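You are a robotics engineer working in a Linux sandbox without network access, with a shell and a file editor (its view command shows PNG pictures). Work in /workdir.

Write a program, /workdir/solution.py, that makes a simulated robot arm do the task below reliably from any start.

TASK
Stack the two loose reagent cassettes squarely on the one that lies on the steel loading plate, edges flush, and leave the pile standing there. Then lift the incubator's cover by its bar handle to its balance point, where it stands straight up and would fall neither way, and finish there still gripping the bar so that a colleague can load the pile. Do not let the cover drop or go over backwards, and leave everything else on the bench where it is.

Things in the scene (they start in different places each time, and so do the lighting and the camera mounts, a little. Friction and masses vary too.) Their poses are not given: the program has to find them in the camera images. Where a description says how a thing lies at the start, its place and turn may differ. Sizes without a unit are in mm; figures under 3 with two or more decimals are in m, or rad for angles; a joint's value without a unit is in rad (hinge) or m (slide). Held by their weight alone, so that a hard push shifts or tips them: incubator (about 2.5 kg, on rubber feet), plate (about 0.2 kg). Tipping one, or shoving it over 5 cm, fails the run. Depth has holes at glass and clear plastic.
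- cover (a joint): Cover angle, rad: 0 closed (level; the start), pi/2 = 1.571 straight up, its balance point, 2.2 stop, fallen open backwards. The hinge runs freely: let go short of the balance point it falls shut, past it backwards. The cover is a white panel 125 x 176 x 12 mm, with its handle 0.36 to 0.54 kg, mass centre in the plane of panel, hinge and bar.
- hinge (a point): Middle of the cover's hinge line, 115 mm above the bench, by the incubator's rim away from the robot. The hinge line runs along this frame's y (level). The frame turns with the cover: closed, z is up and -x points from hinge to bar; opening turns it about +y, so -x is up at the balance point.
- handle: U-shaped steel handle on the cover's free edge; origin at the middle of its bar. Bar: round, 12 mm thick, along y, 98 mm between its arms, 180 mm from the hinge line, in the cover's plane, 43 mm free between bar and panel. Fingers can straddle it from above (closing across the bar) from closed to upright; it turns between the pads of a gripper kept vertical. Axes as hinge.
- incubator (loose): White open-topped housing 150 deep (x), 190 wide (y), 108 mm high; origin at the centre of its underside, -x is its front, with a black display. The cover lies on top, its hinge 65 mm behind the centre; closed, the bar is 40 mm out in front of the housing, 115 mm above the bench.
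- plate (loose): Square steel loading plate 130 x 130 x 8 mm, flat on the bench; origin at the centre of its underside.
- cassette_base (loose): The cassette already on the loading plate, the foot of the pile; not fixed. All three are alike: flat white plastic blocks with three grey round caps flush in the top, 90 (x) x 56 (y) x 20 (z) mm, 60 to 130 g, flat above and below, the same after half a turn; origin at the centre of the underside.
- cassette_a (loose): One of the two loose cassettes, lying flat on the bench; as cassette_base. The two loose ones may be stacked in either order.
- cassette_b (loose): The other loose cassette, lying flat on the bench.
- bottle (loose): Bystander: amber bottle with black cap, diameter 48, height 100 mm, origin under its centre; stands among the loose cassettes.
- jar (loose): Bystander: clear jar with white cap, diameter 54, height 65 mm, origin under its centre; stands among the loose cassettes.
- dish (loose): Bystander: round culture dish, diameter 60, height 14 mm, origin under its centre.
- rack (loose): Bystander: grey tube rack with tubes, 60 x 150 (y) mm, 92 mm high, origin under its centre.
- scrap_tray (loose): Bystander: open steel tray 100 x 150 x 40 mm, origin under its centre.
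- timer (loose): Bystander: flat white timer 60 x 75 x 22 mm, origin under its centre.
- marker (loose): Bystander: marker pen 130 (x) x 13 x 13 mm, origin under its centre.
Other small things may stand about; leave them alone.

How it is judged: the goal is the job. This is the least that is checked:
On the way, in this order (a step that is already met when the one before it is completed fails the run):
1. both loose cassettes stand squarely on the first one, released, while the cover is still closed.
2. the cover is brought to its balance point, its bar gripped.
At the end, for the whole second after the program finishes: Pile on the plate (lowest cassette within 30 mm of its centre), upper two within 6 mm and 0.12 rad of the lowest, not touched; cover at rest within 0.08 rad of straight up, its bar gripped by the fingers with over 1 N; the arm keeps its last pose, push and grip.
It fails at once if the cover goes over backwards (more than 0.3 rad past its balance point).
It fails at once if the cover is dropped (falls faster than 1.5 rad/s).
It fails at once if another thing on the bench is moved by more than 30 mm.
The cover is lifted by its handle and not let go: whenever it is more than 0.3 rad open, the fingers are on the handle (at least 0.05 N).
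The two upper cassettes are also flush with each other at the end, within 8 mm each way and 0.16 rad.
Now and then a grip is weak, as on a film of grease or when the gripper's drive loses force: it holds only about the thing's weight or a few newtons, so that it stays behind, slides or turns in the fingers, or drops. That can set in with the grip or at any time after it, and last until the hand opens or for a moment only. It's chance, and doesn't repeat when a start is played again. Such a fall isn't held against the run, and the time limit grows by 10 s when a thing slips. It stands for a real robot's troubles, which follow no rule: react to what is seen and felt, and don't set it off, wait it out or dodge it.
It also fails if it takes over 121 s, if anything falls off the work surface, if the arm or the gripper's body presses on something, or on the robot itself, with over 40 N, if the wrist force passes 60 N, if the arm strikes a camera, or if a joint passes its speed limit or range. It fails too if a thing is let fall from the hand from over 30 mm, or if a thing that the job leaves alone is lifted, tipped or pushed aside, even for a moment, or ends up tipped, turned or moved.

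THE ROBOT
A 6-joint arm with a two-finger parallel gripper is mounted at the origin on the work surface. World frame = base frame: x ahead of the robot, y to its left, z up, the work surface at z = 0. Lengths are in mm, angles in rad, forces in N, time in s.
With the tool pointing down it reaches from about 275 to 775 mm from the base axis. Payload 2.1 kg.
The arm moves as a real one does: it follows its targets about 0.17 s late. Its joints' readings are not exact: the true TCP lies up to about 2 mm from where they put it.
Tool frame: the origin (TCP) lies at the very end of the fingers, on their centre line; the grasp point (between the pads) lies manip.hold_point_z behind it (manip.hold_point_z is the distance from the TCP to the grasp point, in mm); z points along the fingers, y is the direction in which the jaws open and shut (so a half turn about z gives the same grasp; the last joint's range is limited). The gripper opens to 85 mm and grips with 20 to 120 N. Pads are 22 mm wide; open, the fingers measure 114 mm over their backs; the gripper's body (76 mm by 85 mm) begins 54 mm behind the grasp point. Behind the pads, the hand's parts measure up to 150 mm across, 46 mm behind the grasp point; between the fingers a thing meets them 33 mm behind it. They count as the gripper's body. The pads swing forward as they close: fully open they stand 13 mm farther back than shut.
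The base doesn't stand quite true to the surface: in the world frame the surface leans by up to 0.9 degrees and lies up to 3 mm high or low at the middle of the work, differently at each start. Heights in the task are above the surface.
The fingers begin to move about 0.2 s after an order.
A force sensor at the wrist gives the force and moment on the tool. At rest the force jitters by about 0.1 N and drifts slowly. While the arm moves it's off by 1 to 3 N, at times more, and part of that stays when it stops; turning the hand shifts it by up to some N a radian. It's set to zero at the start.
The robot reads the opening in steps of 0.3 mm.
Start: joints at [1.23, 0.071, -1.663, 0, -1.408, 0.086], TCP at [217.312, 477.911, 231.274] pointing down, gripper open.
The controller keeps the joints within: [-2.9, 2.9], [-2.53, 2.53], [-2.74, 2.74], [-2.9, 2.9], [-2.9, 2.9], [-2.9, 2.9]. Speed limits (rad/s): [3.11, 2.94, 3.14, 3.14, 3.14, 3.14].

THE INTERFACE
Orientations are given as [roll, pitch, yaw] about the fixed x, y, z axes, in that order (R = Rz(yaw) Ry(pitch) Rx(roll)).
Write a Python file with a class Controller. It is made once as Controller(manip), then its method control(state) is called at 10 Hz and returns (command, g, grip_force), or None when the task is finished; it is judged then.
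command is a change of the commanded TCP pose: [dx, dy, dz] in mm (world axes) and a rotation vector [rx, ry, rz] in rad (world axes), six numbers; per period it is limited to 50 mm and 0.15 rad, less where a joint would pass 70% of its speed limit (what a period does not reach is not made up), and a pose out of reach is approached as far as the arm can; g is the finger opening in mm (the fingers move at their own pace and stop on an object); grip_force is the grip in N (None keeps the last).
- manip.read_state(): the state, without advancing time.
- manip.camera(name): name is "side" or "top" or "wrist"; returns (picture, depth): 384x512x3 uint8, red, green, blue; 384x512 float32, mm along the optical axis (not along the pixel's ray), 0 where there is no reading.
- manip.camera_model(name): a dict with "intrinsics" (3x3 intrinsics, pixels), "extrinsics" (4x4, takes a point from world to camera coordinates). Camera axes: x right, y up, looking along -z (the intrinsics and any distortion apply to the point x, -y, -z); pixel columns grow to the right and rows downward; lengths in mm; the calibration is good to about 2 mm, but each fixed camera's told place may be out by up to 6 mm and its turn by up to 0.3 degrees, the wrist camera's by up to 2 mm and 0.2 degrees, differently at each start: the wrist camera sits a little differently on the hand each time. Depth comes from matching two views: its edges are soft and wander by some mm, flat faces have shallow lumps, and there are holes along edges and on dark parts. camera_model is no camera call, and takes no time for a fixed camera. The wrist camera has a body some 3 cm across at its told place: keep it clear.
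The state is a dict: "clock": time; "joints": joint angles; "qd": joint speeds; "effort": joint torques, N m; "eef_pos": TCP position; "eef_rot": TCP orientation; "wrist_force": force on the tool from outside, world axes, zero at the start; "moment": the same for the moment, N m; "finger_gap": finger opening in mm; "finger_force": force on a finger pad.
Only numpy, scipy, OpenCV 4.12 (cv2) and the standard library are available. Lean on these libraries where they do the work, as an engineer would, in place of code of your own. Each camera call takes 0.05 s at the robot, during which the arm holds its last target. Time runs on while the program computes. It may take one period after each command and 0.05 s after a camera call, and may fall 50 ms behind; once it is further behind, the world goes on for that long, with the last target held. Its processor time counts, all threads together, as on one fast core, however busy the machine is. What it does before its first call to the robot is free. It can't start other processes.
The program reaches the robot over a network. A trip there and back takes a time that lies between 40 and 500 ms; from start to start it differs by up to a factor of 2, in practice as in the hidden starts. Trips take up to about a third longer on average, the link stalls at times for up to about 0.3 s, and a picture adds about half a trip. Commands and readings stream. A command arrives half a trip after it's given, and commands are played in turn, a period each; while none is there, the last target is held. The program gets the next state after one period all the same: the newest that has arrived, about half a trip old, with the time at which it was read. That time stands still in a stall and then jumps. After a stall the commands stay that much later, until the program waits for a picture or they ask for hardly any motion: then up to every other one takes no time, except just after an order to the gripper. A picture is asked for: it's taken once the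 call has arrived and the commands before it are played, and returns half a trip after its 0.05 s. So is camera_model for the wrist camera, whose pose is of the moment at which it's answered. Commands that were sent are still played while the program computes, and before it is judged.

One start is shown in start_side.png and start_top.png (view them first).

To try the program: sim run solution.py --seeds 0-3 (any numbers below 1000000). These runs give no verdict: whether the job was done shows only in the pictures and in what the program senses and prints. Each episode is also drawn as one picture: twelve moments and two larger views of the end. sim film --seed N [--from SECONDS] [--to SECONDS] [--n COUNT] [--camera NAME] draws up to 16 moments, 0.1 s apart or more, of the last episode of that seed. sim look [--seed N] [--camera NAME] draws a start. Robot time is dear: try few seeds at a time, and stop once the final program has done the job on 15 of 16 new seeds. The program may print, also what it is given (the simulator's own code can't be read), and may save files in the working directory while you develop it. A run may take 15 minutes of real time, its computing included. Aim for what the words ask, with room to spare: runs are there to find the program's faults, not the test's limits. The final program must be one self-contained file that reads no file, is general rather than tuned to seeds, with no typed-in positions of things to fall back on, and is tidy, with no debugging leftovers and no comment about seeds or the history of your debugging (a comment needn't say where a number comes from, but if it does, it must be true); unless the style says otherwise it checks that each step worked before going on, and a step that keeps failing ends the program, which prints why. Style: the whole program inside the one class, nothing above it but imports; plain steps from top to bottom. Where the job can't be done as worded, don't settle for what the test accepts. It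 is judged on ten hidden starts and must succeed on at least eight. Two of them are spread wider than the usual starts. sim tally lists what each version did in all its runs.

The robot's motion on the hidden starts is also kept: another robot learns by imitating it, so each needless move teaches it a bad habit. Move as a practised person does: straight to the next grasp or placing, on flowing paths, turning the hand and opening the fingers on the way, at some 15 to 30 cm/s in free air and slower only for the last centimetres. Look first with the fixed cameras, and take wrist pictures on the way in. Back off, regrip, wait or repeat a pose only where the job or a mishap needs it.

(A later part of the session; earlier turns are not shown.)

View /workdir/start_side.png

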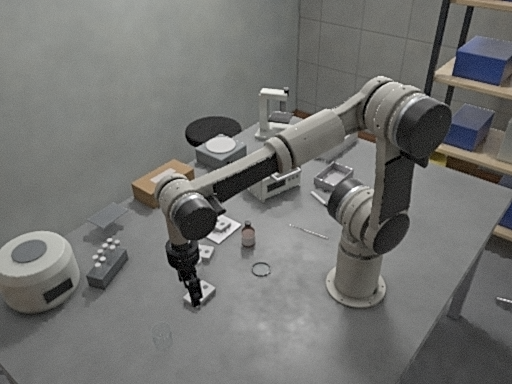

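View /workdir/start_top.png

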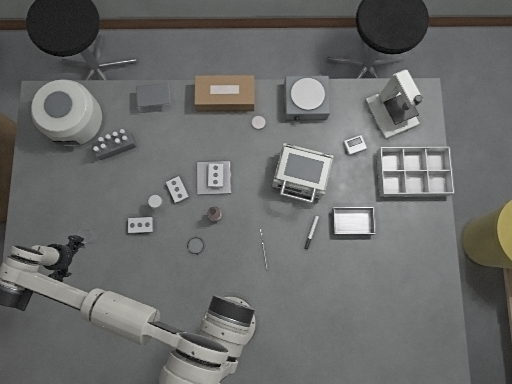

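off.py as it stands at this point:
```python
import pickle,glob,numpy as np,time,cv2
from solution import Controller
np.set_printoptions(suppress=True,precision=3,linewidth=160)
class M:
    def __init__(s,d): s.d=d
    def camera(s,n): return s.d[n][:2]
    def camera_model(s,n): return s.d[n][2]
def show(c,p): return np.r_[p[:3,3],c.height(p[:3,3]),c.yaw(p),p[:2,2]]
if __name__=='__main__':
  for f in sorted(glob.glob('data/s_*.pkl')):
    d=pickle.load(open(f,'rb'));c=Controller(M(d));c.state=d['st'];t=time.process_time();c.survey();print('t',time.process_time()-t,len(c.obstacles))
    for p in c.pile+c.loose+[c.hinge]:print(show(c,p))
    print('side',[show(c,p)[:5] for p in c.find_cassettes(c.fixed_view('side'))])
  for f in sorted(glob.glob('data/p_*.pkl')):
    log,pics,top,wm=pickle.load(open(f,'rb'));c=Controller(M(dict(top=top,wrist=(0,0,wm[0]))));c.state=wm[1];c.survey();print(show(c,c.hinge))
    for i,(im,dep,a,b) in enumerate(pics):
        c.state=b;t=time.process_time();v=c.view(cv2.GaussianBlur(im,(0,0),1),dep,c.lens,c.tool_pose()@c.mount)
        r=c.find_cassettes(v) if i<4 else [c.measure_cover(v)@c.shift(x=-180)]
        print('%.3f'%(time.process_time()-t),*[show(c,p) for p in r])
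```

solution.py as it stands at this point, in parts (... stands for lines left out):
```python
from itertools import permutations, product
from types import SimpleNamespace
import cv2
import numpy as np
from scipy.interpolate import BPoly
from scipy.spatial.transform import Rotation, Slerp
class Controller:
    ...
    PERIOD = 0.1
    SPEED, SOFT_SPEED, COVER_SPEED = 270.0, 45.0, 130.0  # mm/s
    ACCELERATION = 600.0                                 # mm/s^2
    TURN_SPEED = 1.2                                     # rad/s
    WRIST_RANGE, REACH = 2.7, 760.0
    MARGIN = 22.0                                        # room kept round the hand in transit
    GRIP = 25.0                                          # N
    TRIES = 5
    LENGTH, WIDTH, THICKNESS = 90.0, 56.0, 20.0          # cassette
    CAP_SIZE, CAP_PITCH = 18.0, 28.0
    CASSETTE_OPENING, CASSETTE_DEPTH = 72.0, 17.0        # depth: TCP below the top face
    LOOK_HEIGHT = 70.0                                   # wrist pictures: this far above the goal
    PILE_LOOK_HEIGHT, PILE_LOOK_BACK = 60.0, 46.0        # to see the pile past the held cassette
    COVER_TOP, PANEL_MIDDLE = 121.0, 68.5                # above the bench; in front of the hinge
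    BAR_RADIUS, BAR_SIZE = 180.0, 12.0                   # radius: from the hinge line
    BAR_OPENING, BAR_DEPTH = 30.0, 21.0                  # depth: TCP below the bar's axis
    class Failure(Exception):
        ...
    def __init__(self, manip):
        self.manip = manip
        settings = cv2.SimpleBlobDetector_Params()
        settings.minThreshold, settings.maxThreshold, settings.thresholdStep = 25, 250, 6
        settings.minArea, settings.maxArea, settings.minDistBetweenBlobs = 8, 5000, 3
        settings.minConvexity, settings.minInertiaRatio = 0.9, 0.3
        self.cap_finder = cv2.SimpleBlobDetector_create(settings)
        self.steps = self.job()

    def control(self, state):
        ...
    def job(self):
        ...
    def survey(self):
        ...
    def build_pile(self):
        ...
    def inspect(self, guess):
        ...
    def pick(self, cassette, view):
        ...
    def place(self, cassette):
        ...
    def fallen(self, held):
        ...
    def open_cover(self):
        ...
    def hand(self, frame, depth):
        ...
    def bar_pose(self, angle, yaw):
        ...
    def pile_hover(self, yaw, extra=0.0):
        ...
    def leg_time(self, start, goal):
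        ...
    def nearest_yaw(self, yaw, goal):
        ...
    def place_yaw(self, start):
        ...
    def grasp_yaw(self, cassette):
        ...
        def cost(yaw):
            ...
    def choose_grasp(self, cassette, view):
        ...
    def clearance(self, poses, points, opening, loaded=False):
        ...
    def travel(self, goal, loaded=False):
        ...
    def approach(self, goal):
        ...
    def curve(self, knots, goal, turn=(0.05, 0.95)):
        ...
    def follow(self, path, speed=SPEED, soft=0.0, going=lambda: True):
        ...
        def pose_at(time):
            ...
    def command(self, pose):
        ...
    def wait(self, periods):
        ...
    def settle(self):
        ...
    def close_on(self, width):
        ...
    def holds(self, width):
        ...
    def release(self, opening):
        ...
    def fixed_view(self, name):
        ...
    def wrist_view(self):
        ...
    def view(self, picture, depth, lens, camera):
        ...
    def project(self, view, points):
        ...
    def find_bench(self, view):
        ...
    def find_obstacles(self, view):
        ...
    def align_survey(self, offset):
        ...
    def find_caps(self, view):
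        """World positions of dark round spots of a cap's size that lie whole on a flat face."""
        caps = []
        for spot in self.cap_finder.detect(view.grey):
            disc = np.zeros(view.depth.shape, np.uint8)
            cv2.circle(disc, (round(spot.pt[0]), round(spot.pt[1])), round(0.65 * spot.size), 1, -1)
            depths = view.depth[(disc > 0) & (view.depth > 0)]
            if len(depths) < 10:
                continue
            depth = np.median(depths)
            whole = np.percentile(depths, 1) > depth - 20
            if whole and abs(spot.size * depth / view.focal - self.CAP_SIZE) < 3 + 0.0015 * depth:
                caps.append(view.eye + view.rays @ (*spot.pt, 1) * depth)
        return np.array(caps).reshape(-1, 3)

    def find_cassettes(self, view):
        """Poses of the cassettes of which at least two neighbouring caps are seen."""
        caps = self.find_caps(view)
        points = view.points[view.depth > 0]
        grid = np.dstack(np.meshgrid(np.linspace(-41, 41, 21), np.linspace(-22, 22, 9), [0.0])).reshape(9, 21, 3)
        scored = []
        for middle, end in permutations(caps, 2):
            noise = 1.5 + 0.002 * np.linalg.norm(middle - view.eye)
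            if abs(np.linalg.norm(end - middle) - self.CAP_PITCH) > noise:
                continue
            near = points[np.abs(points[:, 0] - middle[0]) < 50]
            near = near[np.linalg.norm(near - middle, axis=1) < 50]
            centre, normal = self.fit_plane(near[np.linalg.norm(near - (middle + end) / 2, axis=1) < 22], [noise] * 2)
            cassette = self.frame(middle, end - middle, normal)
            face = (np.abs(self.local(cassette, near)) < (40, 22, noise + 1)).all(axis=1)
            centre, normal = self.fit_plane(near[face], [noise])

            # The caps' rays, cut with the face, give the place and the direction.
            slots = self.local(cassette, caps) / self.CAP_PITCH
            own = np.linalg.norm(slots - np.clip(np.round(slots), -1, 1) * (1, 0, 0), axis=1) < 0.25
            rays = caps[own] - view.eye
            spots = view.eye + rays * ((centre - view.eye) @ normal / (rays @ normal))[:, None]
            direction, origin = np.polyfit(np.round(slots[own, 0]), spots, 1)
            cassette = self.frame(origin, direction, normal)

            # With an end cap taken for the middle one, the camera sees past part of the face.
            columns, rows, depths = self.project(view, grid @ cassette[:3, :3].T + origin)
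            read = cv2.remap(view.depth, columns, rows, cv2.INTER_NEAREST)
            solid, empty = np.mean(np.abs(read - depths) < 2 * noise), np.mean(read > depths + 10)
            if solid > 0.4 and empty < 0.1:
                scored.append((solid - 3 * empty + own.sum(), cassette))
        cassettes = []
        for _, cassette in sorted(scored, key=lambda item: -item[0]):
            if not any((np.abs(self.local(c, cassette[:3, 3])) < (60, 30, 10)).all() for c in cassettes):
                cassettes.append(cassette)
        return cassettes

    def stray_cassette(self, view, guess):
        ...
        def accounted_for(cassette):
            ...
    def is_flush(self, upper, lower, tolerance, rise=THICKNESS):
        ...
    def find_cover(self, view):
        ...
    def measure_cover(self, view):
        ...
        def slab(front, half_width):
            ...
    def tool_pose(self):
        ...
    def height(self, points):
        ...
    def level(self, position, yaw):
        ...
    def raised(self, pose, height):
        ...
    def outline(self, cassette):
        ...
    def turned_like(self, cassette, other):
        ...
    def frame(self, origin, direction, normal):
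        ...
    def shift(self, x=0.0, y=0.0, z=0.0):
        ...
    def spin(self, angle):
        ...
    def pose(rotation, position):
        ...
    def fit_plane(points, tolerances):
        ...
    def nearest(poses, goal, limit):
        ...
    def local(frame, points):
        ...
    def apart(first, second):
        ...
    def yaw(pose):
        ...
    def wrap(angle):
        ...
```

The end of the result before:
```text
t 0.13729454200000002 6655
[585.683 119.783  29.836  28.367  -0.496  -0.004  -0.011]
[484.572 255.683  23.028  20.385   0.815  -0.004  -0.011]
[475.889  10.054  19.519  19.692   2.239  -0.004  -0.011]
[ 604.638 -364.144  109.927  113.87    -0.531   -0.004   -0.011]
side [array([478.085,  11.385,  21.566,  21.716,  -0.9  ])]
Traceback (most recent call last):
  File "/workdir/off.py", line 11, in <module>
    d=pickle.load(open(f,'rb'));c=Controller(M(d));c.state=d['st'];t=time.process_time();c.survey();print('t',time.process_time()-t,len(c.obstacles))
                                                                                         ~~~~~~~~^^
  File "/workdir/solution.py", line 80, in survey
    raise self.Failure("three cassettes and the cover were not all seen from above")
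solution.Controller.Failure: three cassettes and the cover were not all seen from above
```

```bash
cd /workdir; cat > t.py <<'E'
from off import *
for f in sorted(glob.glob('data/s_*.pkl')):
    d=pickle.load(open(f,'rb'));c=Controller(M(d));v=c.fixed_view('top');c.find_bench(v)
    caps=c.find_caps(v);print(len(caps),[show(c,p)[:5] for p in c.find_cassettes(v)],c.find_cover(v) is None)
    print([ (round(k.size*np.median(v.depth[round(k.pt[1]),round(k.pt[0])])/v.focal,1)) for k in c.cap_finder.detect(v.grey) if 80<k.pt[0]<260 and 100<k.pt[1]<260])
    D=np.linalg.norm(caps[:,None]-caps,axis=2);print(D[(D>20)&(D<36)&np.tri(len(D),dtype=bool)])
E
python3 t.py
```

```text
13 [array([484.572, 255.683,  23.028,  20.385,   0.815]), array([475.889,  10.054,  19.519,  19.692,   2.239]), array([585.683, 119.783,  29.836,  28.367,  -0.496])] False
[np.float64(17.5), np.float64(26.5), np.float64(18.1), np.float64(17.0), np.float64(53.0), np.float64(0.0), np.float64(25.0), np.float64(22.0), np.float64(19.3), np.float64(20.3), np.float64(20.3), np.float64(21.4), np.float64(20.6), np.float64(18.1), np.float64(77.0), np.float64(20.7), np.float64(20.2), np.float64(20.7), np.float64(0.0), np.float64(21.8)]
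[27.551 27.892 27.998 27.841 28.064 29.044]
15 [array([679.005, 150.948,  35.196,  26.184,  -2.372]), array([511.732, 146.773,  29.001,  22.18 ,  -0.65 ]), array([483.404, 485.58 ,  25.973,  19.637,  -1.167]), array([651.097, 109.547,  18.797,  10.139,   1.259])] False
[np.float64(14.7), np.float64(17.2), np.float64(77.2), np.float64(128.0), np.float64(19.7), np.float64(28.4), np.float64(59.9), np.float64(48.7), np.float64(21.9), np.float64(20.4), np.float64(20.0), np.float64(16.0), np.float64(15.8), np.float64(19.4), np.float64(21.7), np.float64(0.0), np.float64(20.9), np.float64(25.9), np.float64(21.4), np.float64(20.4), np.float64(21.9), np.float64(16.3)]
[27.431 28.08  28.509 27.612 27.922 27.442]
13 [array([510.978,  38.768,  16.506,  17.985,  -1.99 ]), array([502.53 , 478.144,  19.28 ,  18.993,  -0.444])] False
[np.float64(26.9), np.float64(15.7), np.float64(169.0), np.float64(16.9), np.float64(22.7), np.float64(51.4), np.float64(24.5), np.float64(22.1), np.float64(20.6), np.float64(23.4), np.float64(20.3), np.float64(20.8), np.float64(24.1), np.float64(21.5), np.float64(20.3), np.float64(19.8)]
[25.976 24.821 28.    28.202]
14 [array([437.905, 313.131,  26.506,  18.924,  -3.028]), array([440.616, 158.781,  29.407,  23.058,   0.145]), array([597.38 , 218.573,  34.103,  27.609,  -1.094])] False
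[np.float64(27.6), np.float64(22.1), np.float64(21.5), np.float64(21.6), np.float64(13.8), np.float64(20.3), np.float64(20.2), np.float64(23.1), np.float64(24.3), np.float64(20.1), np.float64(21.7), np.float64(20.5), np.float64(19.7)]
[25.037 28.424 27.878 28.577 28.704]
9 [array([371.347, 262.282,  14.981,  19.283,  -1.931]), array([687.933,  52.483,  20.192,  26.945,  -0.498])] False
[np.float64(25.0), np.float64(13.7), np.float64(20.1), np.float64(23.5), np.float64(17.2), np.float64(51.7), np.float64(15.0), np.float64(14.5), np.float64(25.0), np.float64(24.8), np.float64(20.9), np.float64(21.3), np.float64(23.4), np.float64(20.4), np.float64(20.7), np.float64(23.9), np.float64(20.9), np.float64(20.7)]
[28.351 24.138 27.737]
11 [array([408.39 , 465.841,  17.419,  19.73 ,  -2.46 ]), array([608.592, 171.406,  24.977,  28.673,  -1.784])] False
[np.float64(27.7), np.float64(21.2), np.float64(22.9), np.float64(23.3), np.float64(20.8), np.float64(20.9), np.float64(22.3), np.float64(20.3), np.float64(20.8), np.float64(23.6), np.float64(21.0), np.float64(20.8)]
[23.954 31.007 25.586 30.046 26.239 27.633]
```

```bash
cd /workdir; python3 - <<'E'
s=open('solution.py').read()
s=s.replace("abs(spot.size * depth / view.focal - self.CAP_SIZE) < 3 + 0.0015 * depth","abs(spot.size * depth / view.focal - self.CAP_SIZE) < 3 + 0.004 * depth")
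s=s.replace("settings.minConvexity, settings.minInertiaRatio = 0.9, 0.3","settings.minConvexity, settings.minInertiaRatio = 0.8, 0.3")
s=s.replace("""        grid = np.dstack(np.meshgrid(np.linspace(-41, 41, 21), np.linspace(-22, 22, 9), [0.0])).reshape(9, 21, 3)
""","""        x, y = np.meshgrid(np.arange(-41.0, 42.0, 2), np.arange(-22.0, 23.0, 2))
        grid = np.dstack([x, y, 0 * x])
        off_cap = np.hypot(x - self.CAP_PITCH * np.round(x / self.CAP_PITCH), y) - self.CAP_SIZE / 2
        pattern = np.clip(off_cap, -2, 2)
""")
s=s.replace("""            solid, empty = np.mean(np.abs(read - depths) < 2 * noise), np.mean(read > depths + 10)
            if solid > 0.4 and empty < 0.1:
                scored.append((solid - 3 * empty + own.sum(), cassette))
""","""            solid, empty = np.abs(read - depths) < 2 * noise, np.mean(read > depths + 10)
            if solid.mean() > 0.4 and empty < 0.1:
                shades = cv2.remap(view.grey, columns, rows, cv2.INTER_LINEAR)
                match = np.corrcoef(shades[solid], pattern[solid])[0, 1]
                if match > 0.6:
                    scored.append((match + solid.mean() - 3 * empty, cassette))
""")
open('solution.py','w').write(s)
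E
sed 's/                if match > 0.6:/                print("m %.2f %.2f %.2f %d"%(match,solid.mean(),empty,own.sum()),end="; ")\n&/' solution.py > soldbg.py; sed 's/from solution/from soldbg/' off.py > off2.py; python3 off2.py
```

```text
m 0.96 0.97 0.02 4; m 0.96 0.97 0.02 4; m 0.98 0.96 0.03 3; m 0.98 0.95 0.04 3; m 0.98 0.97 0.02 3; m 0.98 0.98 0.01 3; t 0.11070083500000005 6655
[585.696 119.761  29.837  28.369  -0.496  -0.004  -0.011]
[484.572 255.683  23.028  20.385   0.815  -0.004  -0.011]
[476.245   9.141  19.489  19.671   2.255  -0.004  -0.011]
[ 604.638 -364.144  109.927  113.87    -0.531   -0.004   -0.011]
m 0.95 0.94 0.02 2; side [array([478.085,  11.385,  21.566,  21.716,  -0.9  ])]
m 0.98 0.97 0.02 3; m 0.98 0.97 0.03 3; m 0.98 0.98 0.01 3; m 0.98 0.97 0.02 3; m 0.98 0.94 0.05 3; m 0.98 0.94 0.05 3; t 0.11689885099999997 6652
[678.986 150.929  35.222  26.211  -2.372  -0.013   0.   ]
[483.487 485.646  25.97   19.632  -1.173  -0.013   0.   ]
[511.732 146.773  29.001  22.18   -0.65   -0.013   0.   ]
[ 529.041 -389.917  120.499  113.266   -0.398   -0.013    0.   ]
m 0.97 0.98 0.01 3; m 0.97 0.98 0.01 3; side [array([486.366, 495.016,  24.801,  18.429,   1.957])]
m 0.96 0.98 0.01 3; m 0.95 0.97 0.01 3; m 0.95 0.98 0.00 3; m 0.95 0.98 0.00 3; m 0.97 0.96 0.03 3; m 0.96 0.96 0.02 3; t 0.1178452430000001 6661
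[669.342 182.867  23.498  26.221  -0.042   0.011  -0.004]
[502.592 478.219  19.033  18.747   2.711   0.011  -0.004]
[511.012  38.858  16.502  17.981  -1.99    0.011  -0.004]
[ 693.582 -122.864  109.419  113.572    0.088    0.011   -0.004]
m 0.88 0.97 0.01 3; m 0.93 0.96 0.01 3; side [array([505.382, 467.661,  14.022,  13.808,   2.685])]
m 0.95 0.91 0.08 3; m 0.95 0.93 0.06 3; m 0.97 0.99 0.01 3; m 0.97 0.98 0.01 3; m 0.57 0.94 0.05 2; m 0.95 0.94 0.06 3; m 0.95 0.96 0.04 3; t 0.10908034499999997 6351
[597.944 217.275  34.226  27.743  -1.089   0.002  -0.008]
[437.93  313.146  26.504  18.922  -3.028   0.002  -0.008]
[440.616 158.781  29.407  23.058   0.145   0.002  -0.008]
[ 623.26  -315.26   116.281  114.083   -0.236    0.002   -0.008]
m 0.92 0.95 0.01 3; m 0.92 0.95 0.01 3; m 0.88 0.66 0.02 2; side [array([434.167, 164.394,  19.581,  13.175,  -2.988])]
m 0.96 0.95 0.03 3; m 0.96 0.95 0.02 3; m 0.94 0.96 0.02 3; m 0.94 0.96 0.02 3; m 0.98 0.98 0.01 3; m 0.98 0.98 0.02 3; t 0.10839451899999997 6335
[689.049  52.16   20.229  26.986  -0.512  -0.     -0.012]
[492.989 507.572  16.901  18.126  -0.451  -0.     -0.012]
[371.347 262.282  14.981  19.283  -1.931  -0.     -0.012]
[ 664.783 -171.831  105.513  115.035   -0.136   -0.      -0.012]
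m 0.96 0.94 0.00 3; m 0.96 0.94 0.01 3; m 0.96 0.61 0.00 2; m 0.96 0.98 0.01 2; side [array([492.37 , 508.149,  26.476,  27.693,  -0.488]), array([371.613, 262.483,  23.899,  28.197,  -1.913])]
m 0.94 0.90 0.10 2; m 0.95 0.98 0.02 3; m 0.94 0.97 0.02 3; m 0.96 0.96 0.02 3; m 0.96 0.96 0.02 3; t 0.10920743299999991 6707
[608.629 171.614  24.996  28.693  -1.783   0.01    0.002]
[408.412 465.8    17.71   20.021  -2.463   0.01    0.002]
[473.563 336.771  18.816  21.509   0.478   0.01    0.002]
[ 559.71  -335.933  112.633  114.795   -0.229    0.01     0.002]
m 0.94 0.62 0.03 2; m 0.97 0.99 0.00 3; m 0.97 0.98 0.00 3; side [array([403.601, 466.043,  21.774,  24.037,   0.644]), array([471.24 , 338.883,  20.22 ,  22.894,   0.479])]
m 0.96 0.94 0.05 3; m 0.95 0.97 0.03 3; m 0.95 0.96 0.04 3; m 0.95 0.96 0.04 3; m 0.96 0.96 0.04 3; m 0.96 0.96 0.04 3; [ 556.913 -338.375  112.692  115.142   -0.235    0.011    0.001]
m 0.97 1.00 0.00 3; m 0.97 1.00 0.00 3; m 0.99 1.00 0.00 3; m 0.99 1.00 0.00 3; 0.116 [410.586 462.649  20.329  22.367  -2.492   0.013   0.004] [475.988 334.417  19.976  22.531   0.442   0.014   0.002]
m 0.97 0.99 0.00 3; m 0.97 0.99 0.00 3; m 0.98 1.00 0.00 3; m 0.98 1.00 0.00 3; 0.127 [410.757 463.019  20.441  22.48    0.65    0.013   0.001] [476.252 335.035  20.053  22.612   0.445   0.012   0.002]
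m 0.96 0.99 0.00 3; m 0.96 0.99 0.00 3; 0.076 [611.021 169.382  27.223  30.989   1.345   0.012   0.004]
m 0.95 0.99 0.00 3; m 0.95 0.99 0.00 3; 0.089 [611.021 169.546  27.18   30.946   1.346   0.013   0.002]
0.063 [ 384.928 -296.247  118.468  119.132   -0.241    0.008    0.002]
0.102 [ 384.599 -295.852  118.102  118.763   -0.246    0.008    0.002]
0.060 [ 385.312 -298.796  118.439  119.103   -0.24     0.008   -0.001]
0.068 [ 385.416 -298.92   118.184  118.849   -0.239    0.008   -0.001]
m 0.97 0.99 0.01 3; m 0.97 0.98 0.01 3; m 0.96 0.97 0.01 4; m 0.96 0.98 0.01 4; m 0.95 0.90 0.09 3; m 0.95 0.91 0.08 3; [ 692.709 -126.475  109.463  114.146    0.051    0.012   -0.003]
m 0.98 1.00 0.00 3; m 0.98 1.00 0.00 3; 0.073 [507.383 469.622  18.471  18.859  -0.474   0.017   0.001]
m 0.94 1.00 0.00 3; m 0.94 1.00 0.00 3; 0.083 [507.583 469.754  18.512  18.902   2.667   0.018   0.001]
m 0.99 0.99 0.00 3; m 0.99 0.99 0.00 3; 0.080 [671.799 174.16   24.692  28.093   3.071   0.018   0.   ]
m 0.98 0.99 0.00 3; m 0.98 0.99 0.00 3; 0.082 [672.035 174.453  24.78   28.183   3.071   0.016   0.   ]
0.058 [ 511.431 -148.077  115.022  117.578    0.068    0.014    0.   ]
0.068 [ 511.154 -147.794  114.85   117.401    0.062    0.014    0.001]
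0.051 [ 514.979 -148.336  115.072  117.671    0.068    0.014   -0.002]
0.058 [ 514.888 -148.437  114.743  117.342    0.07     0.013   -0.002]
```

```bash
cd /workdir; python3 - <<'E'
s=open('solution.py').read()
s=s.replace("if solid.mean() > 0.4 and empty < 0.1:","if solid.mean() > 0.4 and empty < 0.18:").replace("if match > 0.6:","if match > 0.7:")
open('solution.py','w').write(s)
E
cat > devtail.py <<'E'

import pickle, time
Base = Controller
class Spy:
    def __init__(s, m, c): s.m=m; s.c=c; s.hold_point_z=m.hold_point_z
    def camera(s, n):
        r=s.m.camera(n); s.c.pics.append((n,*r,s.m.read_state())); return r
    def camera_model(s, n):
        r=s.m.camera_model(n); s.c.models[n]=r; return r
    def read_state(s): return s.m.read_state()
class Controller(Base):
    def __init__(s, m):
        s.pics=[]; s.models={}; s.log=[]; s.notes=[]; s.raw=m
        Base.__init__(s, Spy(m,s)); np.set_printoptions(suppress=True,precision=2,linewidth=200)
    def control(s, st):
        try: c=Base.control(s, st)
        except Exception:
            import traceback; print(traceback.format_exc()); c=None
        s.log.append((st,c,s.target))
        if c is None:
            for n in ('wrist','top','side'):
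                s.manip.camera(n)
                if n!='wrist': s.manip.camera_model(n)
            key='%d_%d'%tuple(s.base0[:2]) if hasattr(s,'base0') else 'none'
            name='/workdir/data/r_%d_%s.pkl'%(time.time(),key); e=s.raw.read_state()
            print(name,'end t=%.1f'%st['clock'],e['wrist_force'],e['finger_gap'],e['finger_force'])
            pickle.dump(dict(log=s.log,pics=s.pics,models=s.models,hinge=s.hinge,pile=getattr(s,'pile',0),mount=s.mount),open(name,'wb'))
        return c
    def survey(s):
        Base.survey(s); s.base0=s.pile[0][:3,3].copy()
    def is_flush(s,u,l,tol,rise=20.):
        r=Base.is_flush(s,u,l,tol,rise); o=np.linalg.inv(l)@s.turned_like(u,l)
        if np.linalg.norm(o[:2,3])<40: print('%.1f flush'%s.state['clock'],rise,r,o[:3,3],'mrad',Rotation.from_matrix(o[:3,:3]).as_rotvec()*1000)
        return r
    def choose_grasp(s,c,v):
        g,o=Base.choose_grasp(s,c,v); d=s.local(c,g[:3,3])
        if o!=72 or abs(d[0])>1 or d[2]>-16: print('grasp',d,o)
        return g,o
    def nearest(s,poses,goal,limit):
        r=Base.nearest(poses,goal,limit)
        if limit==35: print('%.1f held'%s.state['clock'], None if r is None else (s.local(s.target,r[:3,3]),(s.target[:3,:3].T@s.turned_like(r,s.target)[:3,0])*1000))
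        return r
E
cat > mk.sh <<'E'
cat solution.py devtail.py $1 > dev.py
E
sh mk.sh; sim run dev.py --seeds 1
```

```text
seed 1: ran (31.33 s, 0.52 s of it while the program computed)
  peaks (forces smoothed over 0.04 s; joint_speed as a share of its limit): {'wrist_N': 25.98, 'joint_speed': 0.42}
  printed:
    grasp [-10.  -0. -17.] 72.0
    7.9 held (array([ -9.97,  -1.19, -17.76]), array([999.97,  -7.56,  -0.6 ]))
    11.1 flush 20.0 True [-0.02 -0.49 20.92] mrad [ 0.95 -1.26 -1.66]
    grasp [ 20.  -0. -17.] 72.0
    17.6 held (array([-19.34,  -0.05, -16.62]), array([1000.  ,   -1.58,   -1.01]))
    17.6 flush 0.0 True [-0.25 -0.97 -0.91] mrad [-1.52  1.5   9.08]
    20.7 flush 20.0 True [ 0.27 -0.29 20.73] mrad [-1.1   1.75  0.29]
    Done: the pile stands flush and the cover is held upright.
    /workdir/data/r_1799219833_669_182.pkl end t=28.3 [-2.89  7.25  8.48] 11.055 26.331653594970703
seed 1 drawn, picture: /workdir/pics/film_9_1.png
1 run
```

View /workdir/pics/film_9_1.png

```bash
cd /workdir; cat > lg.py <<'E'
import pickle,sys,glob,numpy as np
np.set_printoptions(suppress=True,precision=1,linewidth=200,floatmode='fixed')
f=sorted(glob.glob('data/r_*%s*.pkl'%sys.argv[1]))[-1];d=pickle.load(open(f,'rb'));a,b=map(float,sys.argv[2:4])
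H=d['hinge']
for st,c,T in d['log']:
    if a<=st['clock']<=b:
        p,q,F=T[:3,3],st['eef_pos'],st['wrist_force']
        if len(sys.argv)>4: p=(p-H[:3,3])@H[:3,:3]+[0,0,21];q=(q-H[:3,3])@H[:3,:3]+[0,0,21];F=F@H[:3,:3];e='ang %.2f r %.1f'%(np.arctan2(q[2],-q[0]),np.hypot(q[0],q[2]))
        else: e='yaw %.2f'%st['eef_rot'][2]
        print('%.2f'%st['clock'],p,q,'F',F,'gap %.1f ff %.1f'%(st['finger_gap'],st['finger_force']),c and c[1],e)
E
python3 lg.py 669 0 12; python3 lg.py 669 22 30 h
```

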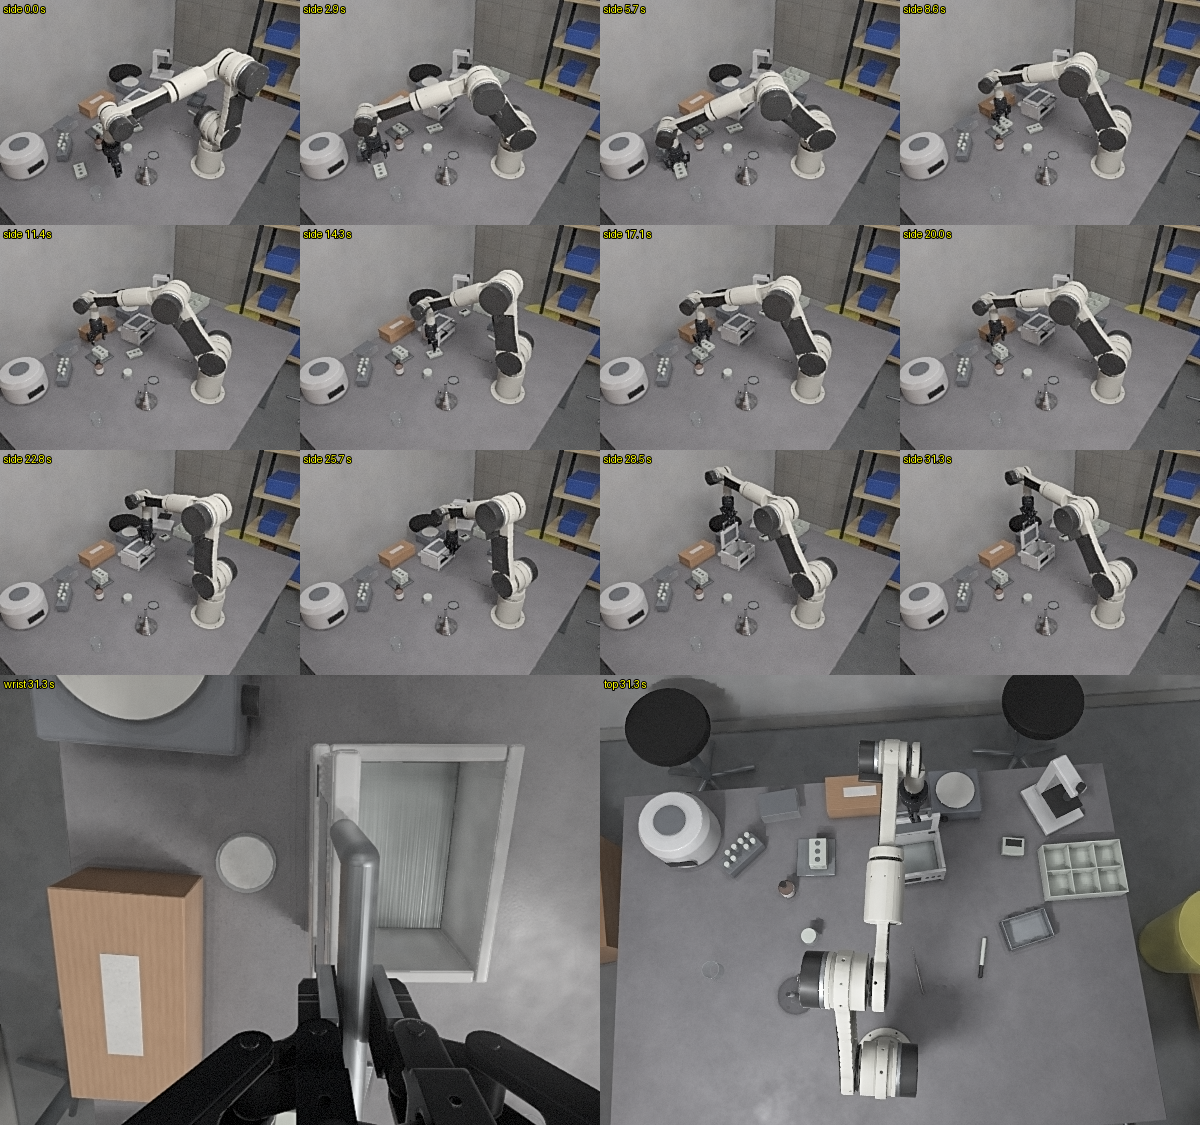

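```text
0.00 [220.4 477.7 230.0] [217.2 477.7 230.9] F [0.0 0.0 0.0] gap 85.4 ff 0.0 72.0 yaw 1.14
0.91 [229.3 477.7 227.4] [217.2 477.7 230.9] F [ 0.1  0.1 -0.2] gap 85.4 ff 0.0 72.0 yaw 1.14
1.01 [243.0 477.7 223.2] [217.2 477.7 230.9] F [-0.1 -0.1  0.0] gap 85.4 ff 0.0 72.0 yaw 1.14
1.12 [260.2 477.8 217.8] [217.2 477.7 230.9] F [0.1 0.0 0.0] gap 85.4 ff 0.0 72.0 yaw 1.14
1.21 [280.2 477.8 211.1] [217.2 477.7 230.9] F [-0.0  0.1 -0.3] gap 85.4 ff 0.0 72.0 yaw 1.14
1.32 [300.1 477.8 204.2] [218.5 477.6 230.6] F [-0.4 -0.0  0.9] gap 85.4 ff 0.0 72.0 yaw 1.14
1.41 [319.7 477.8 197.1] [222.9 477.9 229.8] F [0.2 0.3 0.1] gap 75.4 ff 0.0 72.0 yaw 1.13
1.50 [339.1 477.8 189.7] [231.5 478.1 227.4] F [-0.6 -0.1 -0.1] gap 72.0 ff 0.0 72.0 yaw 1.10
1.61 [358.4 477.8 181.9] [246.5 478.1 222.8] F [-1.7  3.0 -1.5] gap 72.0 ff 0.0 72.0 yaw 1.02
1.72 [377.7 477.8 173.7] [265.3 478.1 216.7] F [-1.5 -0.5 -0.4] gap 72.0 ff 0.0 72.0 yaw 0.92
1.82 [397.1 477.8 164.8] [284.6 478.0 210.1] F [0.1 1.7 1.3] gap 72.0 ff 0.0 72.0 yaw 0.81
1.90 [416.6 477.9 155.1] [301.1 477.9 204.2] F [0.3 0.8 1.8] gap 72.0 ff 0.0 72.0 yaw 0.71
2.02 [436.4 477.9 144.3] [323.9 477.8 195.8] F [-0.9  0.1 -0.7] gap 72.0 ff 0.0 72.0 yaw 0.58
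2.12 [456.8 477.9 131.6] [343.3 477.8 188.3] F [-1.2  0.9 -0.6] gap 72.0 ff 0.0 72.0 yaw 0.46
2.18 [477.6 477.9 115.7] [356.2 477.7 183.1] F [ 1.1  1.6 -0.6] gap 72.0 ff 0.0 72.0 yaw 0.38
2.27 [492.9 477.9  99.7] [371.7 477.6 176.4] F [1.0 0.1 1.2] gap 72.0 ff 0.0 72.0 yaw 0.28
2.42 [501.2 477.9  85.7] [399.9 477.8 163.8] F [-0.7 -1.5  1.4] gap 72.0 ff 0.0 72.0 yaw 0.11
2.51 [503.9 477.9  75.8] [417.8 477.8 154.9] F [-1.2  2.0  1.2] gap 72.0 ff 0.0 72.0 yaw -0.00
2.62 [504.3 477.9  71.1] [439.4 477.8 142.8] F [0.4 0.8 2.9] gap 72.0 ff 0.0 72.0 yaw -0.13
2.72 [504.3 477.9  71.1] [459.8 477.9 129.5] F [-0.2 -1.5  1.4] gap 72.0 ff 0.0 72.0 yaw -0.25
2.82 [504.3 477.9  71.1] [478.6 477.6 113.8] F [-1.5 -0.5  2.1] gap 72.0 ff 0.0 72.0 yaw -0.35
2.92 [504.3 477.9  71.1] [492.3 476.9  97.6] F [-1.3 -0.5 -0.4] gap 72.0 ff 0.0 72.0 yaw -0.41
2.99 [506.3 476.3  69.7] [498.6 476.5  87.1] F [-1.5 -0.1 -0.7] gap 72.0 ff 0.0 72.0 yaw -0.43
3.73 [510.9 471.6  62.4] [504.3 478.2  71.7] F [-0.6  0.7 -0.2] gap 72.0 ff 0.0 72.0 yaw -0.45
3.82 [515.1 467.1  48.0] [504.3 478.2  71.7] F [-0.4  0.6 -0.4] gap 72.0 ff 0.0 72.0 yaw -0.45
3.92 [516.2 465.6  29.4] [504.4 478.1  71.6] F [-0.8  0.5 -0.1] gap 72.0 ff 0.0 72.0 yaw -0.45
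4.01 [516.2 465.4  16.1] [504.4 478.1  71.6] F [-1.0  1.0 -0.3] gap 72.0 ff 0.0 72.0 yaw -0.45
4.12 [516.1 465.4   8.7] [505.0 477.8  71.2] F [-0.8  0.8  0.2] gap 72.0 ff 0.0 72.0 yaw -0.45
4.21 [516.0 465.4   4.3] [507.3 476.3  69.0] F [-0.7  0.2  0.3] gap 72.0 ff 0.0 72.0 yaw -0.45
4.32 [515.9 465.4   0.8] [511.7 472.1  60.9] F [ 0.0 -0.0  0.3] gap 72.0 ff 0.0 72.0 yaw -0.46
4.42 [515.9 465.4   0.8] [515.3 467.7  45.2] F [-0.7 -1.2  1.7] gap 72.0 ff 0.0 0.0 yaw -0.47
4.51 [515.9 465.4   0.8] [516.0 465.4  30.9] F [-0.7  0.9  0.4] gap 72.0 ff 0.0 0.0 yaw -0.47
4.62 [515.9 465.4   0.8] [515.6 464.4  15.4] F [ 0.4  0.1 -0.2] gap 72.0 ff 0.0 0.0 yaw -0.48
4.70 [515.9 465.4   0.8] [515.7 464.5   9.6] F [-0.5 -0.5 -0.9] gap 72.0 ff 0.0 0.0 yaw -0.48
4.82 [515.9 465.4   0.8] [516.1 464.9   4.4] F [-0.7  0.7 -0.0] gap 72.0 ff 0.0 0.0 yaw -0.48
4.92 [515.9 465.4   0.8] [516.2 465.0   1.7] F [-0.9  0.3 -0.2] gap 72.0 ff 0.0 0.0 yaw -0.48
5.03 [515.9 465.4   0.8] [516.2 465.0   0.7] F [-0.9  0.0  0.1] gap 65.0 ff 0.0 0.0 yaw -0.48
5.11 [515.9 465.4   6.2] [516.4 465.2   0.8] F [-0.4  1.5  6.2] gap 55.3 ff 28.3 0.0 yaw -0.48
5.22 [516.0 465.3  16.7] [516.4 465.2   0.8] F [-2.2  0.7 11.3] gap 55.3 ff 29.0 0.0 yaw -0.48
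5.32 [516.1 464.9  32.6] [516.4 465.2   0.8] F [-2.0  0.6 11.5] gap 55.3 ff 29.0 0.0 yaw -0.48
5.41 [516.9 462.8  53.7] [516.4 465.2   0.8] F [-2.1  0.5 11.2] gap 55.3 ff 29.0 0.0 yaw -0.48
5.51 [519.9 455.1  77.7] [516.4 465.2   0.8] F [-2.0  0.7 11.2] gap 55.3 ff 29.0 0.0 yaw -0.48
5.62 [526.2 438.9  96.3] [516.3 465.1   1.1] F [-0.9  0.7 -0.6] gap 55.3 ff 27.7 0.0 yaw -0.48
5.72 [534.5 417.6 107.9] [515.3 464.1   4.5] F [-1.2  0.5 -1.7] gap 55.3 ff 27.7 0.0 yaw -0.48
5.79 [543.4 394.6 114.9] [515.0 463.9  10.4] F [-1.1  0.5 -2.3] gap 55.3 ff 27.7 0.0 yaw -0.48
5.92 [552.6 371.0 119.4] [515.6 464.3  29.4] F [-2.1  1.4 -2.2] gap 55.3 ff 27.7 0.0 yaw -0.47
6.03 [561.9 347.2 122.2] [516.9 462.1  51.6] F [-0.7  0.6 -0.8] gap 55.3 ff 27.7 0.0 yaw -0.47
6.11 [571.1 323.3 124.0] [519.5 456.6  70.1] F [-1.6  2.8 -0.9] gap 55.3 ff 27.7 0.0 yaw -0.45
6.22 [580.4 299.4 124.9] [526.6 441.4  93.2] F [-1.6  3.0  0.6] gap 55.3 ff 27.7 0.0 yaw -0.42
6.30 [589.8 275.4 125.1] [532.4 426.9 103.6] F [-0.3  0.6 -1.2] gap 55.3 ff 27.7 0.0 yaw -0.40
6.41 [599.1 251.5 124.5] [541.8 403.0 113.6] F [-0.2  1.9  0.9] gap 55.3 ff 27.7 0.0 yaw -0.37
6.51 [608.3 227.6 122.8] [550.8 379.6 119.1] F [-0.4 -0.3 -0.8] gap 55.3 ff 27.7 0.0 yaw -0.34
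6.62 [617.3 204.4 119.5] [560.8 353.8 122.9] F [-1.3  1.3 -1.8] gap 55.3 ff 27.7 0.0 yaw -0.30
6.72 [624.3 186.4 113.4] [570.5 327.7 125.2] F [-1.6 -1.7  0.4] gap 55.3 ff 27.7 0.0 yaw -0.27
6.82 [627.9 177.2 102.8] [579.0 305.8 126.2] F [-1.0  0.8 -3.7] gap 55.3 ff 27.7 0.0 yaw -0.24
6.92 [628.4 176.0  93.6] [588.4 281.8 126.5] F [-3.0  1.5 -1.4] gap 55.3 ff 27.7 0.0 yaw -0.21
7.01 [628.4 176.0  89.4] [596.9 259.9 126.1] F [-2.1  0.1 -1.3] gap 55.3 ff 27.7 0.0 yaw -0.17
7.11 [628.4 176.0  89.4] [606.3 236.1 124.9] F [-1.6  2.8  0.2] gap 55.3 ff 27.7 0.0 yaw -0.14
7.22 [628.4 176.0  89.4] [616.9 209.8 122.1] F [-1.2 -1.3 -2.4] gap 55.3 ff 27.7 0.0 yaw -0.10
7.33 [628.4 176.0  89.4] [623.9 191.9 116.1] F [-1.4 -1.7  0.2] gap 55.3 ff 27.7 0.0 yaw -0.07
7.42 [632.7 175.8  88.4] [627.7 181.2 106.9] F [-0.8 -0.7 -0.5] gap 55.3 ff 27.7 0.0 yaw -0.06
8.15 [641.6 175.0  85.9] [628.5 175.8  88.8] F [-0.3  0.0 -0.2] gap 55.3 ff 27.7 0.0 yaw -0.04
8.24 [655.5 173.8  81.0] [628.5 175.7  88.8] F [-0.5  0.1 -0.3] gap 55.3 ff 27.7 0.0 yaw -0.04
8.35 [672.3 172.2  71.1] [628.5 175.7  88.7] F [-0.4  0.0 -0.3] gap 55.3 ff 27.7 0.0 yaw -0.04
8.43 [680.8 171.5  56.5] [628.5 175.6  88.6] F [-0.3  0.4 -0.1] gap 55.3 ff 27.7 0.0 yaw -0.04
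8.51 [682.1 171.3  44.7] [629.2 175.5  88.1] F [-0.8 -0.1 -0.4] gap 55.3 ff 27.7 0.0 yaw -0.04
8.63 [682.2 171.3  38.2] [634.3 175.3  87.4] F [-1.6  0.7 -0.4] gap 55.3 ff 27.7 0.0 yaw -0.04
8.72 [682.2 171.3  33.9] [641.6 174.8  85.9] F [-1.5  0.1 -1.0] gap 55.3 ff 27.7 0.0 yaw -0.04
8.82 [682.1 171.3  29.7] [653.5 173.7  81.5] F [-1.0 -0.9 -0.3] gap 55.3 ff 27.7 0.0 yaw -0.05
8.95 [682.0 171.3  26.5] [671.2 171.9  68.4] F [-0.8  0.4 -1.0] gap 55.3 ff 27.7 0.0 yaw -0.06
9.04 [682.0 171.3  26.5] [677.6 170.6  55.1] F [ 0.4 -0.5 -1.7] gap 55.3 ff 27.7 0.0 yaw -0.07
9.13 [682.0 171.3  26.5] [679.7 170.1  44.3] F [-1.1  0.2 -0.7] gap 55.3 ff 27.7 0.0 yaw -0.07
9.24 [682.0 171.3  26.5] [681.0 170.4  38.1] F [-0.3  0.5 -0.5] gap 55.3 ff 27.7 72.0 yaw -0.07
9.33 [682.0 171.3  26.5] [682.2 170.8  35.4] F [-0.9  0.3 -0.3] gap 55.3 ff 27.7 72.0 yaw -0.07
9.45 [682.0 171.3  26.5] [682.8 171.0  31.2] F [-1.0  0.5 -0.7] gap 55.3 ff 27.7 72.0 yaw -0.07
9.53 [681.6 171.3  30.0] [682.4 170.8  28.4] F [-1.1  0.2 -1.0] gap 55.3 ff 27.7 72.0 yaw -0.07
9.63 [680.5 171.4  38.7] [682.1 170.7  27.0] F [-2.5  1.3 11.8] gap 55.3 ff 29.1 72.0 yaw -0.07
9.74 [678.7 171.5  52.9] [682.1 170.7  27.0] F [-3.5  1.0 12.9] gap 55.3 ff 29.1 72.0 yaw -0.07
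9.84 [676.4 171.6  71.0] [682.4 170.8  26.7] F [-0.3  0.3  1.4] gap 60.0 ff 0.0 72.0 yaw -0.07
9.95 [674.6 171.7  85.1] [682.3 170.8  26.4] F [-1.0  0.4 -0.0] gap 71.7 ff 0.0 72.0 yaw -0.07
10.05 [673.5 171.8  93.9] [682.1 170.7  26.3] F [-0.1  0.6  0.3] gap 72.0 ff 0.0 72.0 yaw -0.07
10.15 [673.0 171.8  97.4] [680.8 170.3  29.3] F [-0.4 -0.1  0.5] gap 72.0 ff 0.0 72.0 yaw -0.07
10.24 [673.0 171.8  97.4] [679.9 170.1  37.3] F [-0.4 -0.1  0.6] gap 72.0 ff 0.0 72.0 yaw -0.07
10.31 [673.0 171.8  97.4] [679.1 170.2  46.2] F [ 1.2 -1.0 -0.3] gap 72.0 ff 0.0 72.0 yaw -0.07
10.43 [673.0 171.8  97.4] [677.4 170.7  65.6] F [-0.8 -0.1  0.7] gap 72.0 ff 0.0 72.0 yaw -0.07
10.50 [670.3 169.0  95.7] [676.4 171.1  77.5] F [ 0.5 -0.0 -0.0] gap 72.0 ff 0.0 72.0 yaw -0.07
11.24 [663.6 163.1  95.2] [672.9 171.2  96.4] F [-0.5  0.3 -0.3] gap 72.0 ff 0.0 72.0 yaw -0.07
11.35 [654.3 154.8  94.5] [672.9 171.2  96.6] F [-0.2  0.1 -0.4] gap 72.0 ff 0.0 72.0 yaw -0.07
11.46 [642.6 144.3  93.4] [672.9 171.2  96.6] F [-0.4  0.1 -0.1] gap 72.0 ff 0.0 72.0 yaw -0.07
11.53 [628.5 131.8  92.2] [672.9 171.3  96.7] F [-0.3 -0.3 -0.3] gap 72.0 ff 0.0 72.0 yaw -0.06
11.66 [614.4 119.3  90.8] [671.8 170.8  97.0] F [-0.6 -0.4 -0.1] gap 72.0 ff 0.0 72.0 yaw -0.06
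11.73 [600.5 106.8  89.4] [670.3 169.7  96.7] F [ 0.0 -0.1 -0.2] gap 72.0 ff 0.0 72.0 yaw -0.06
11.85 [586.6  94.5  87.8] [664.0 164.1  95.4] F [-1.3  0.2  1.5] gap 72.0 ff 0.0 72.0 yaw -0.02
11.95 [572.7  82.0  86.1] [655.6 156.5  94.9] F [ 0.7 -0.1  1.2] gap 72.0 ff 0.0 72.0 yaw 0.04
22.04 [-152.0   59.9   90.9] [-72.1 189.8  70.7] F [-0.1 -0.3  0.1] gap 30.1 ff 0.0 30.0 ang 0.78 r 101.0
22.17 [-162.7   42.5   93.3] [-88.2 163.7  75.8] F [ 0.2  2.1 -0.2] gap 30.1 ff 0.0 30.0 ang 0.71 r 116.3
22.25 [-170.4   30.0   95.0] [-98.8 146.4  78.9] F [1.6 0.8 0.2] gap 30.1 ff 0.0 30.0 ang 0.67 r 126.4
22.37 [-175.0   22.4   96.0] [-113.5  121.9   83.1] F [-2.6  0.7 -0.2] gap 30.1 ff 0.0 30.0 ang 0.63 r 140.7
22.45 [-176.7   19.7   96.3] [-124.4  104.3   85.9] F [0.2 0.4 0.4] gap 30.1 ff 0.0 30.0 ang 0.60 r 151.2
22.53 [-176.7   19.7   96.3] [-135.3   86.5   88.7] F [-0.9  0.8  0.0] gap 30.1 ff 0.0 30.0 ang 0.58 r 161.8
22.67 [-176.7   19.7   96.3] [-152.1   59.2   92.8] F [-1.0 -1.4  1.2] gap 30.1 ff 0.0 30.0 ang 0.55 r 178.1
22.77 [-176.7   19.7   96.3] [-162.3   42.7   95.2] F [-1.7  0.7  1.5] gap 30.1 ff 0.0 30.0 ang 0.53 r 188.1
22.85 [-176.9   17.8   94.4] [-168.6   32.4   96.6] F [-0.2  1.3  0.2] gap 30.1 ff 0.0 30.0 ang 0.52 r 194.3
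23.57 [-177.8   12.5   88.0] [-176.5   20.0   96.9] F [-0.6  1.4  0.2] gap 30.1 ff 0.0 30.0 ang 0.50 r 201.4
23.68 [-178.9    6.2   76.5] [-176.6   19.9   96.9] F [-1.0  1.4  0.3] gap 30.1 ff 0.0 30.0 ang 0.50 r 201.4
23.78 [-179.7    1.8   59.0] [-176.6   19.8   96.9] F [-0.6  1.6  0.2] gap 30.1 ff 0.0 30.0 ang 0.50 r 201.4
23.86 [-179.9    0.3   38.9] [-176.6   19.8   96.9] F [-0.9  1.6  0.2] gap 30.1 ff 0.0 30.0 ang 0.50 r 201.5
23.98 [-180.0    0.0   23.5] [-176.9   18.9   96.4] F [-0.1  2.2  0.5] gap 30.1 ff 0.0 30.0 ang 0.50 r 201.5
24.07 [-180.0    0.0   12.9] [-177.0   15.9   93.6] F [-1.2  1.8  0.1] gap 30.1 ff 0.0 30.0 ang 0.49 r 200.2
24.17 [-180.0    0.0    7.2] [-177.9   10.8   86.0] F [-1.1  1.5  1.0] gap 30.1 ff 0.0 30.0 ang 0.45 r 197.6
24.27 [-180.0    0.0    3.2] [-178.9    6.1   75.9] F [0.2 0.6 1.6] gap 30.1 ff 0.0 30.0 ang 0.40 r 194.3
24.37 [-180.0   -0.0    0.0] [-179.2    2.4   61.3] F [-0.4  0.4 -0.2] gap 30.1 ff 0.0 30.0 ang 0.33 r 189.4
24.47 [-180.0   -0.0    0.0] [-180.1    0.4   43.3] F [0.1 0.5 0.1] gap 30.1 ff 0.0 0.0 ang 0.24 r 185.2
24.57 [-180.0   -0.0    0.0] [-180.7   -0.2   26.2] F [-1.3  0.6 -1.0] gap 30.1 ff 0.0 0.0 ang 0.14 r 182.6
24.65 [-180.0   -0.0    0.0] [-180.7   -0.3   17.6] F [-0.9  2.5 -1.2] gap 30.1 ff 0.0 0.0 ang 0.10 r 181.6
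24.78 [-180.0   -0.0    0.0] [-180.3   -0.4    8.5] F [-0.4  1.7 -1.0] gap 30.1 ff 0.0 0.0 ang 0.05 r 180.5
24.87 [-180.0   -0.0    0.0] [-180.1   -0.5    4.9] F [-1.0  1.0  0.2] gap 30.1 ff 0.0 0.0 ang 0.03 r 180.2
24.98 [-180.0   -0.0    0.0] [-180.1   -0.5    1.6] F [-0.6  0.9 -0.7] gap 30.1 ff 0.0 0.0 ang 0.01 r 180.1
25.08 [-180.0   -0.0    0.0] [-180.1   -0.5    0.7] F [-0.2  1.3  0.2] gap 24.1 ff 0.0 0.0 ang 0.00 r 180.1
25.18 [-179.9    0.0    4.7] [-179.9   -0.5    0.6] F [-1.2  1.8  3.1] gap 11.1 ff 28.4 0.0 ang 0.00 r 179.9
25.27 [-179.4   -0.0   14.9] [-179.9   -0.5    0.6] F [-0.9  1.7  3.3] gap 11.1 ff 26.7 0.0 ang 0.00 r 179.9
25.38 [-177.9    0.0   27.6] [-179.9   -0.5    0.6] F [-1.1  1.8  3.1] gap 11.1 ff 26.7 0.0 ang 0.00 r 179.9
25.46 [-175.5    0.0   40.2] [-179.9   -0.5    0.6] F [-1.2  1.8  5.0] gap 11.1 ff 26.9 0.0 ang 0.00 r 179.9
25.58 [-172.2    0.0   52.5] [-179.9   -0.5    0.5] F [-1.2  2.4  5.9] gap 11.1 ff 27.0 0.0 ang 0.00 r 179.9
25.67 [-168.0    0.0   64.6] [-180.0   -0.5    0.6] F [2.3 1.3 2.5] gap 11.1 ff 26.7 0.0 ang 0.00 r 180.0
25.77 [-163.0   -0.0   76.3] [-180.1   -0.5    3.5] F [ 6.5  1.0 -4.1] gap 11.1 ff 26.3 0.0 ang 0.02 r 180.1
25.88 [-157.2    0.0   87.7] [-179.7   -0.5   13.7] F [ 5.5  2.0 -5.6] gap 11.1 ff 26.1 0.0 ang 0.08 r 180.2
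25.98 [-150.6    0.0   98.6] [-178.6   -0.5   24.3] F [ 3.1  2.2 -5.7] gap 11.1 ff 26.1 0.0 ang 0.14 r 180.2
26.07 [-143.2    0.0  109.1] [-176.4   -0.4   37.0] F [ 2.1  1.9 -4.1] gap 11.1 ff 25.9 0.0 ang 0.21 r 180.3
26.18 [-135.1   -0.0  118.9] [-173.5   -0.4   49.4] F [-2.4  2.7 -4.4] gap 11.1 ff 25.7 0.0 ang 0.28 r 180.4
26.27 [-126.3    0.0  128.2] [-169.7   -0.4   61.6] F [-4.9  2.4 -2.3] gap 11.1 ff 25.7 0.0 ang 0.35 r 180.6
26.38 [-116.9    0.0  136.9] [-164.5   -0.3   75.1] F [-9.1  4.3 -1.5] gap 11.1 ff 25.6 0.0 ang 0.43 r 180.8
26.45 [-106.9    0.0  144.8] [-160.9   -0.3   82.9] F [-9.8  4.6 -0.9] gap 11.1 ff 25.5 0.0 ang 0.48 r 181.0
26.58 [-96.4  -0.0 152.0] [-152.8   -0.3   97.8] F [-12.0   5.4   1.4] gap 11.1 ff 25.5 0.0 ang 0.57 r 181.4
26.68 [-85.3   0.0 158.5] [-145.8   -0.3  108.5] F [-14.1   4.8   4.9] gap 11.1 ff 25.6 0.0 ang 0.64 r 181.7
26.78 [-73.9   0.0 164.1] [-137.8   -0.3  118.7] F [-14.3   5.7   6.3] gap 11.1 ff 25.5 0.0 ang 0.71 r 181.8
26.80 [-62.1   0.0 169.0] [-136.3   -0.3  120.4] F [-15.0   5.1   6.9] gap 11.1 ff 25.5 0.0 ang 0.72 r 181.9
26.98 [-49.9  -0.0 172.9] [-119.6   -0.3  137.3] F [-13.2   7.4   8.8] gap 11.1 ff 25.3 0.0 ang 0.85 r 182.2
27.05 [-37.5   0.0 176.0] [-113.1   -0.3  143.0] F [-13.8   8.1  10.2] gap 11.1 ff 25.2 0.0 ang 0.90 r 182.3
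27.16 [-24.9   0.0 178.3] [-102.7   -0.3  150.5] F [-13.3   7.6  12.7] gap 11.1 ff 25.3 0.0 ang 0.97 r 182.3
27.26 [-14.1  -0.0 179.4] [-95.8  -0.2 155.4] F [-13.4   6.8  13.0] gap 11.1 ff 25.3 0.0 ang 1.02 r 182.5
27.38 [ -8.4   0.0 179.8] [-83.0  -0.3 163.8] F [-14.5   9.5  19.1] gap 11.1 ff 25.7 0.0 ang 1.10 r 183.6
27.48 [ -4.0  -0.0 180.0] [-72.4  -0.2 169.2] F [-11.2   7.7  15.7] gap 11.1 ff 25.6 0.0 ang 1.17 r 184.1
27.57 [ -0.0  -0.0 180.0] [-61.1  -0.2 173.9] F [-8.3  8.6 16.3] gap 11.1 ff 26.0 0.0 ang 1.23 r 184.3
27.68 [ -0.0  -0.0 180.0] [-47.6  -0.1 177.7] F [-7.4  7.6 18.6] gap 11.1 ff 26.3 0.0 ang 1.31 r 184.0
27.74 [ -0.0  -0.0 180.0] [-39.2   0.0 179.7] F [-7.9  7.8 13.7] gap 11.1 ff 25.9 0.0 ang 1.36 r 183.9
27.88 [ -0.0  -0.0 180.0] [-22.1   0.1 182.1] F [-4.9  7.9 16.6] gap 11.1 ff 26.7 0.0 ang 1.45 r 183.4
27.98 [ -0.0  -0.0 180.0] [-13.1   0.2 182.6] F [-2.8  7.8 15.7] gap 11.1 ff 26.9 0.0 ang 1.50 r 183.1
28.07 [ -0.0  -0.0 180.0] [ -8.1   0.3 182.9] F [-2.6  7.5 14.5] gap 11.1 ff 26.8 0.0 ang 1.53 r 183.0
28.18 [ -0.0  -0.0 180.0] [ -3.1   0.3 182.9] F [-2.9  7.7 12.3] gap 11.1 ff 26.6 0.0 ang 1.55 r 183.0
28.28 [ -0.0  -0.0 180.0] [ -0.3   0.3 182.9] F [-2.1  6.9 12.3] gap 11.1 ff 26.7 None ang 1.57 r 182.9
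```

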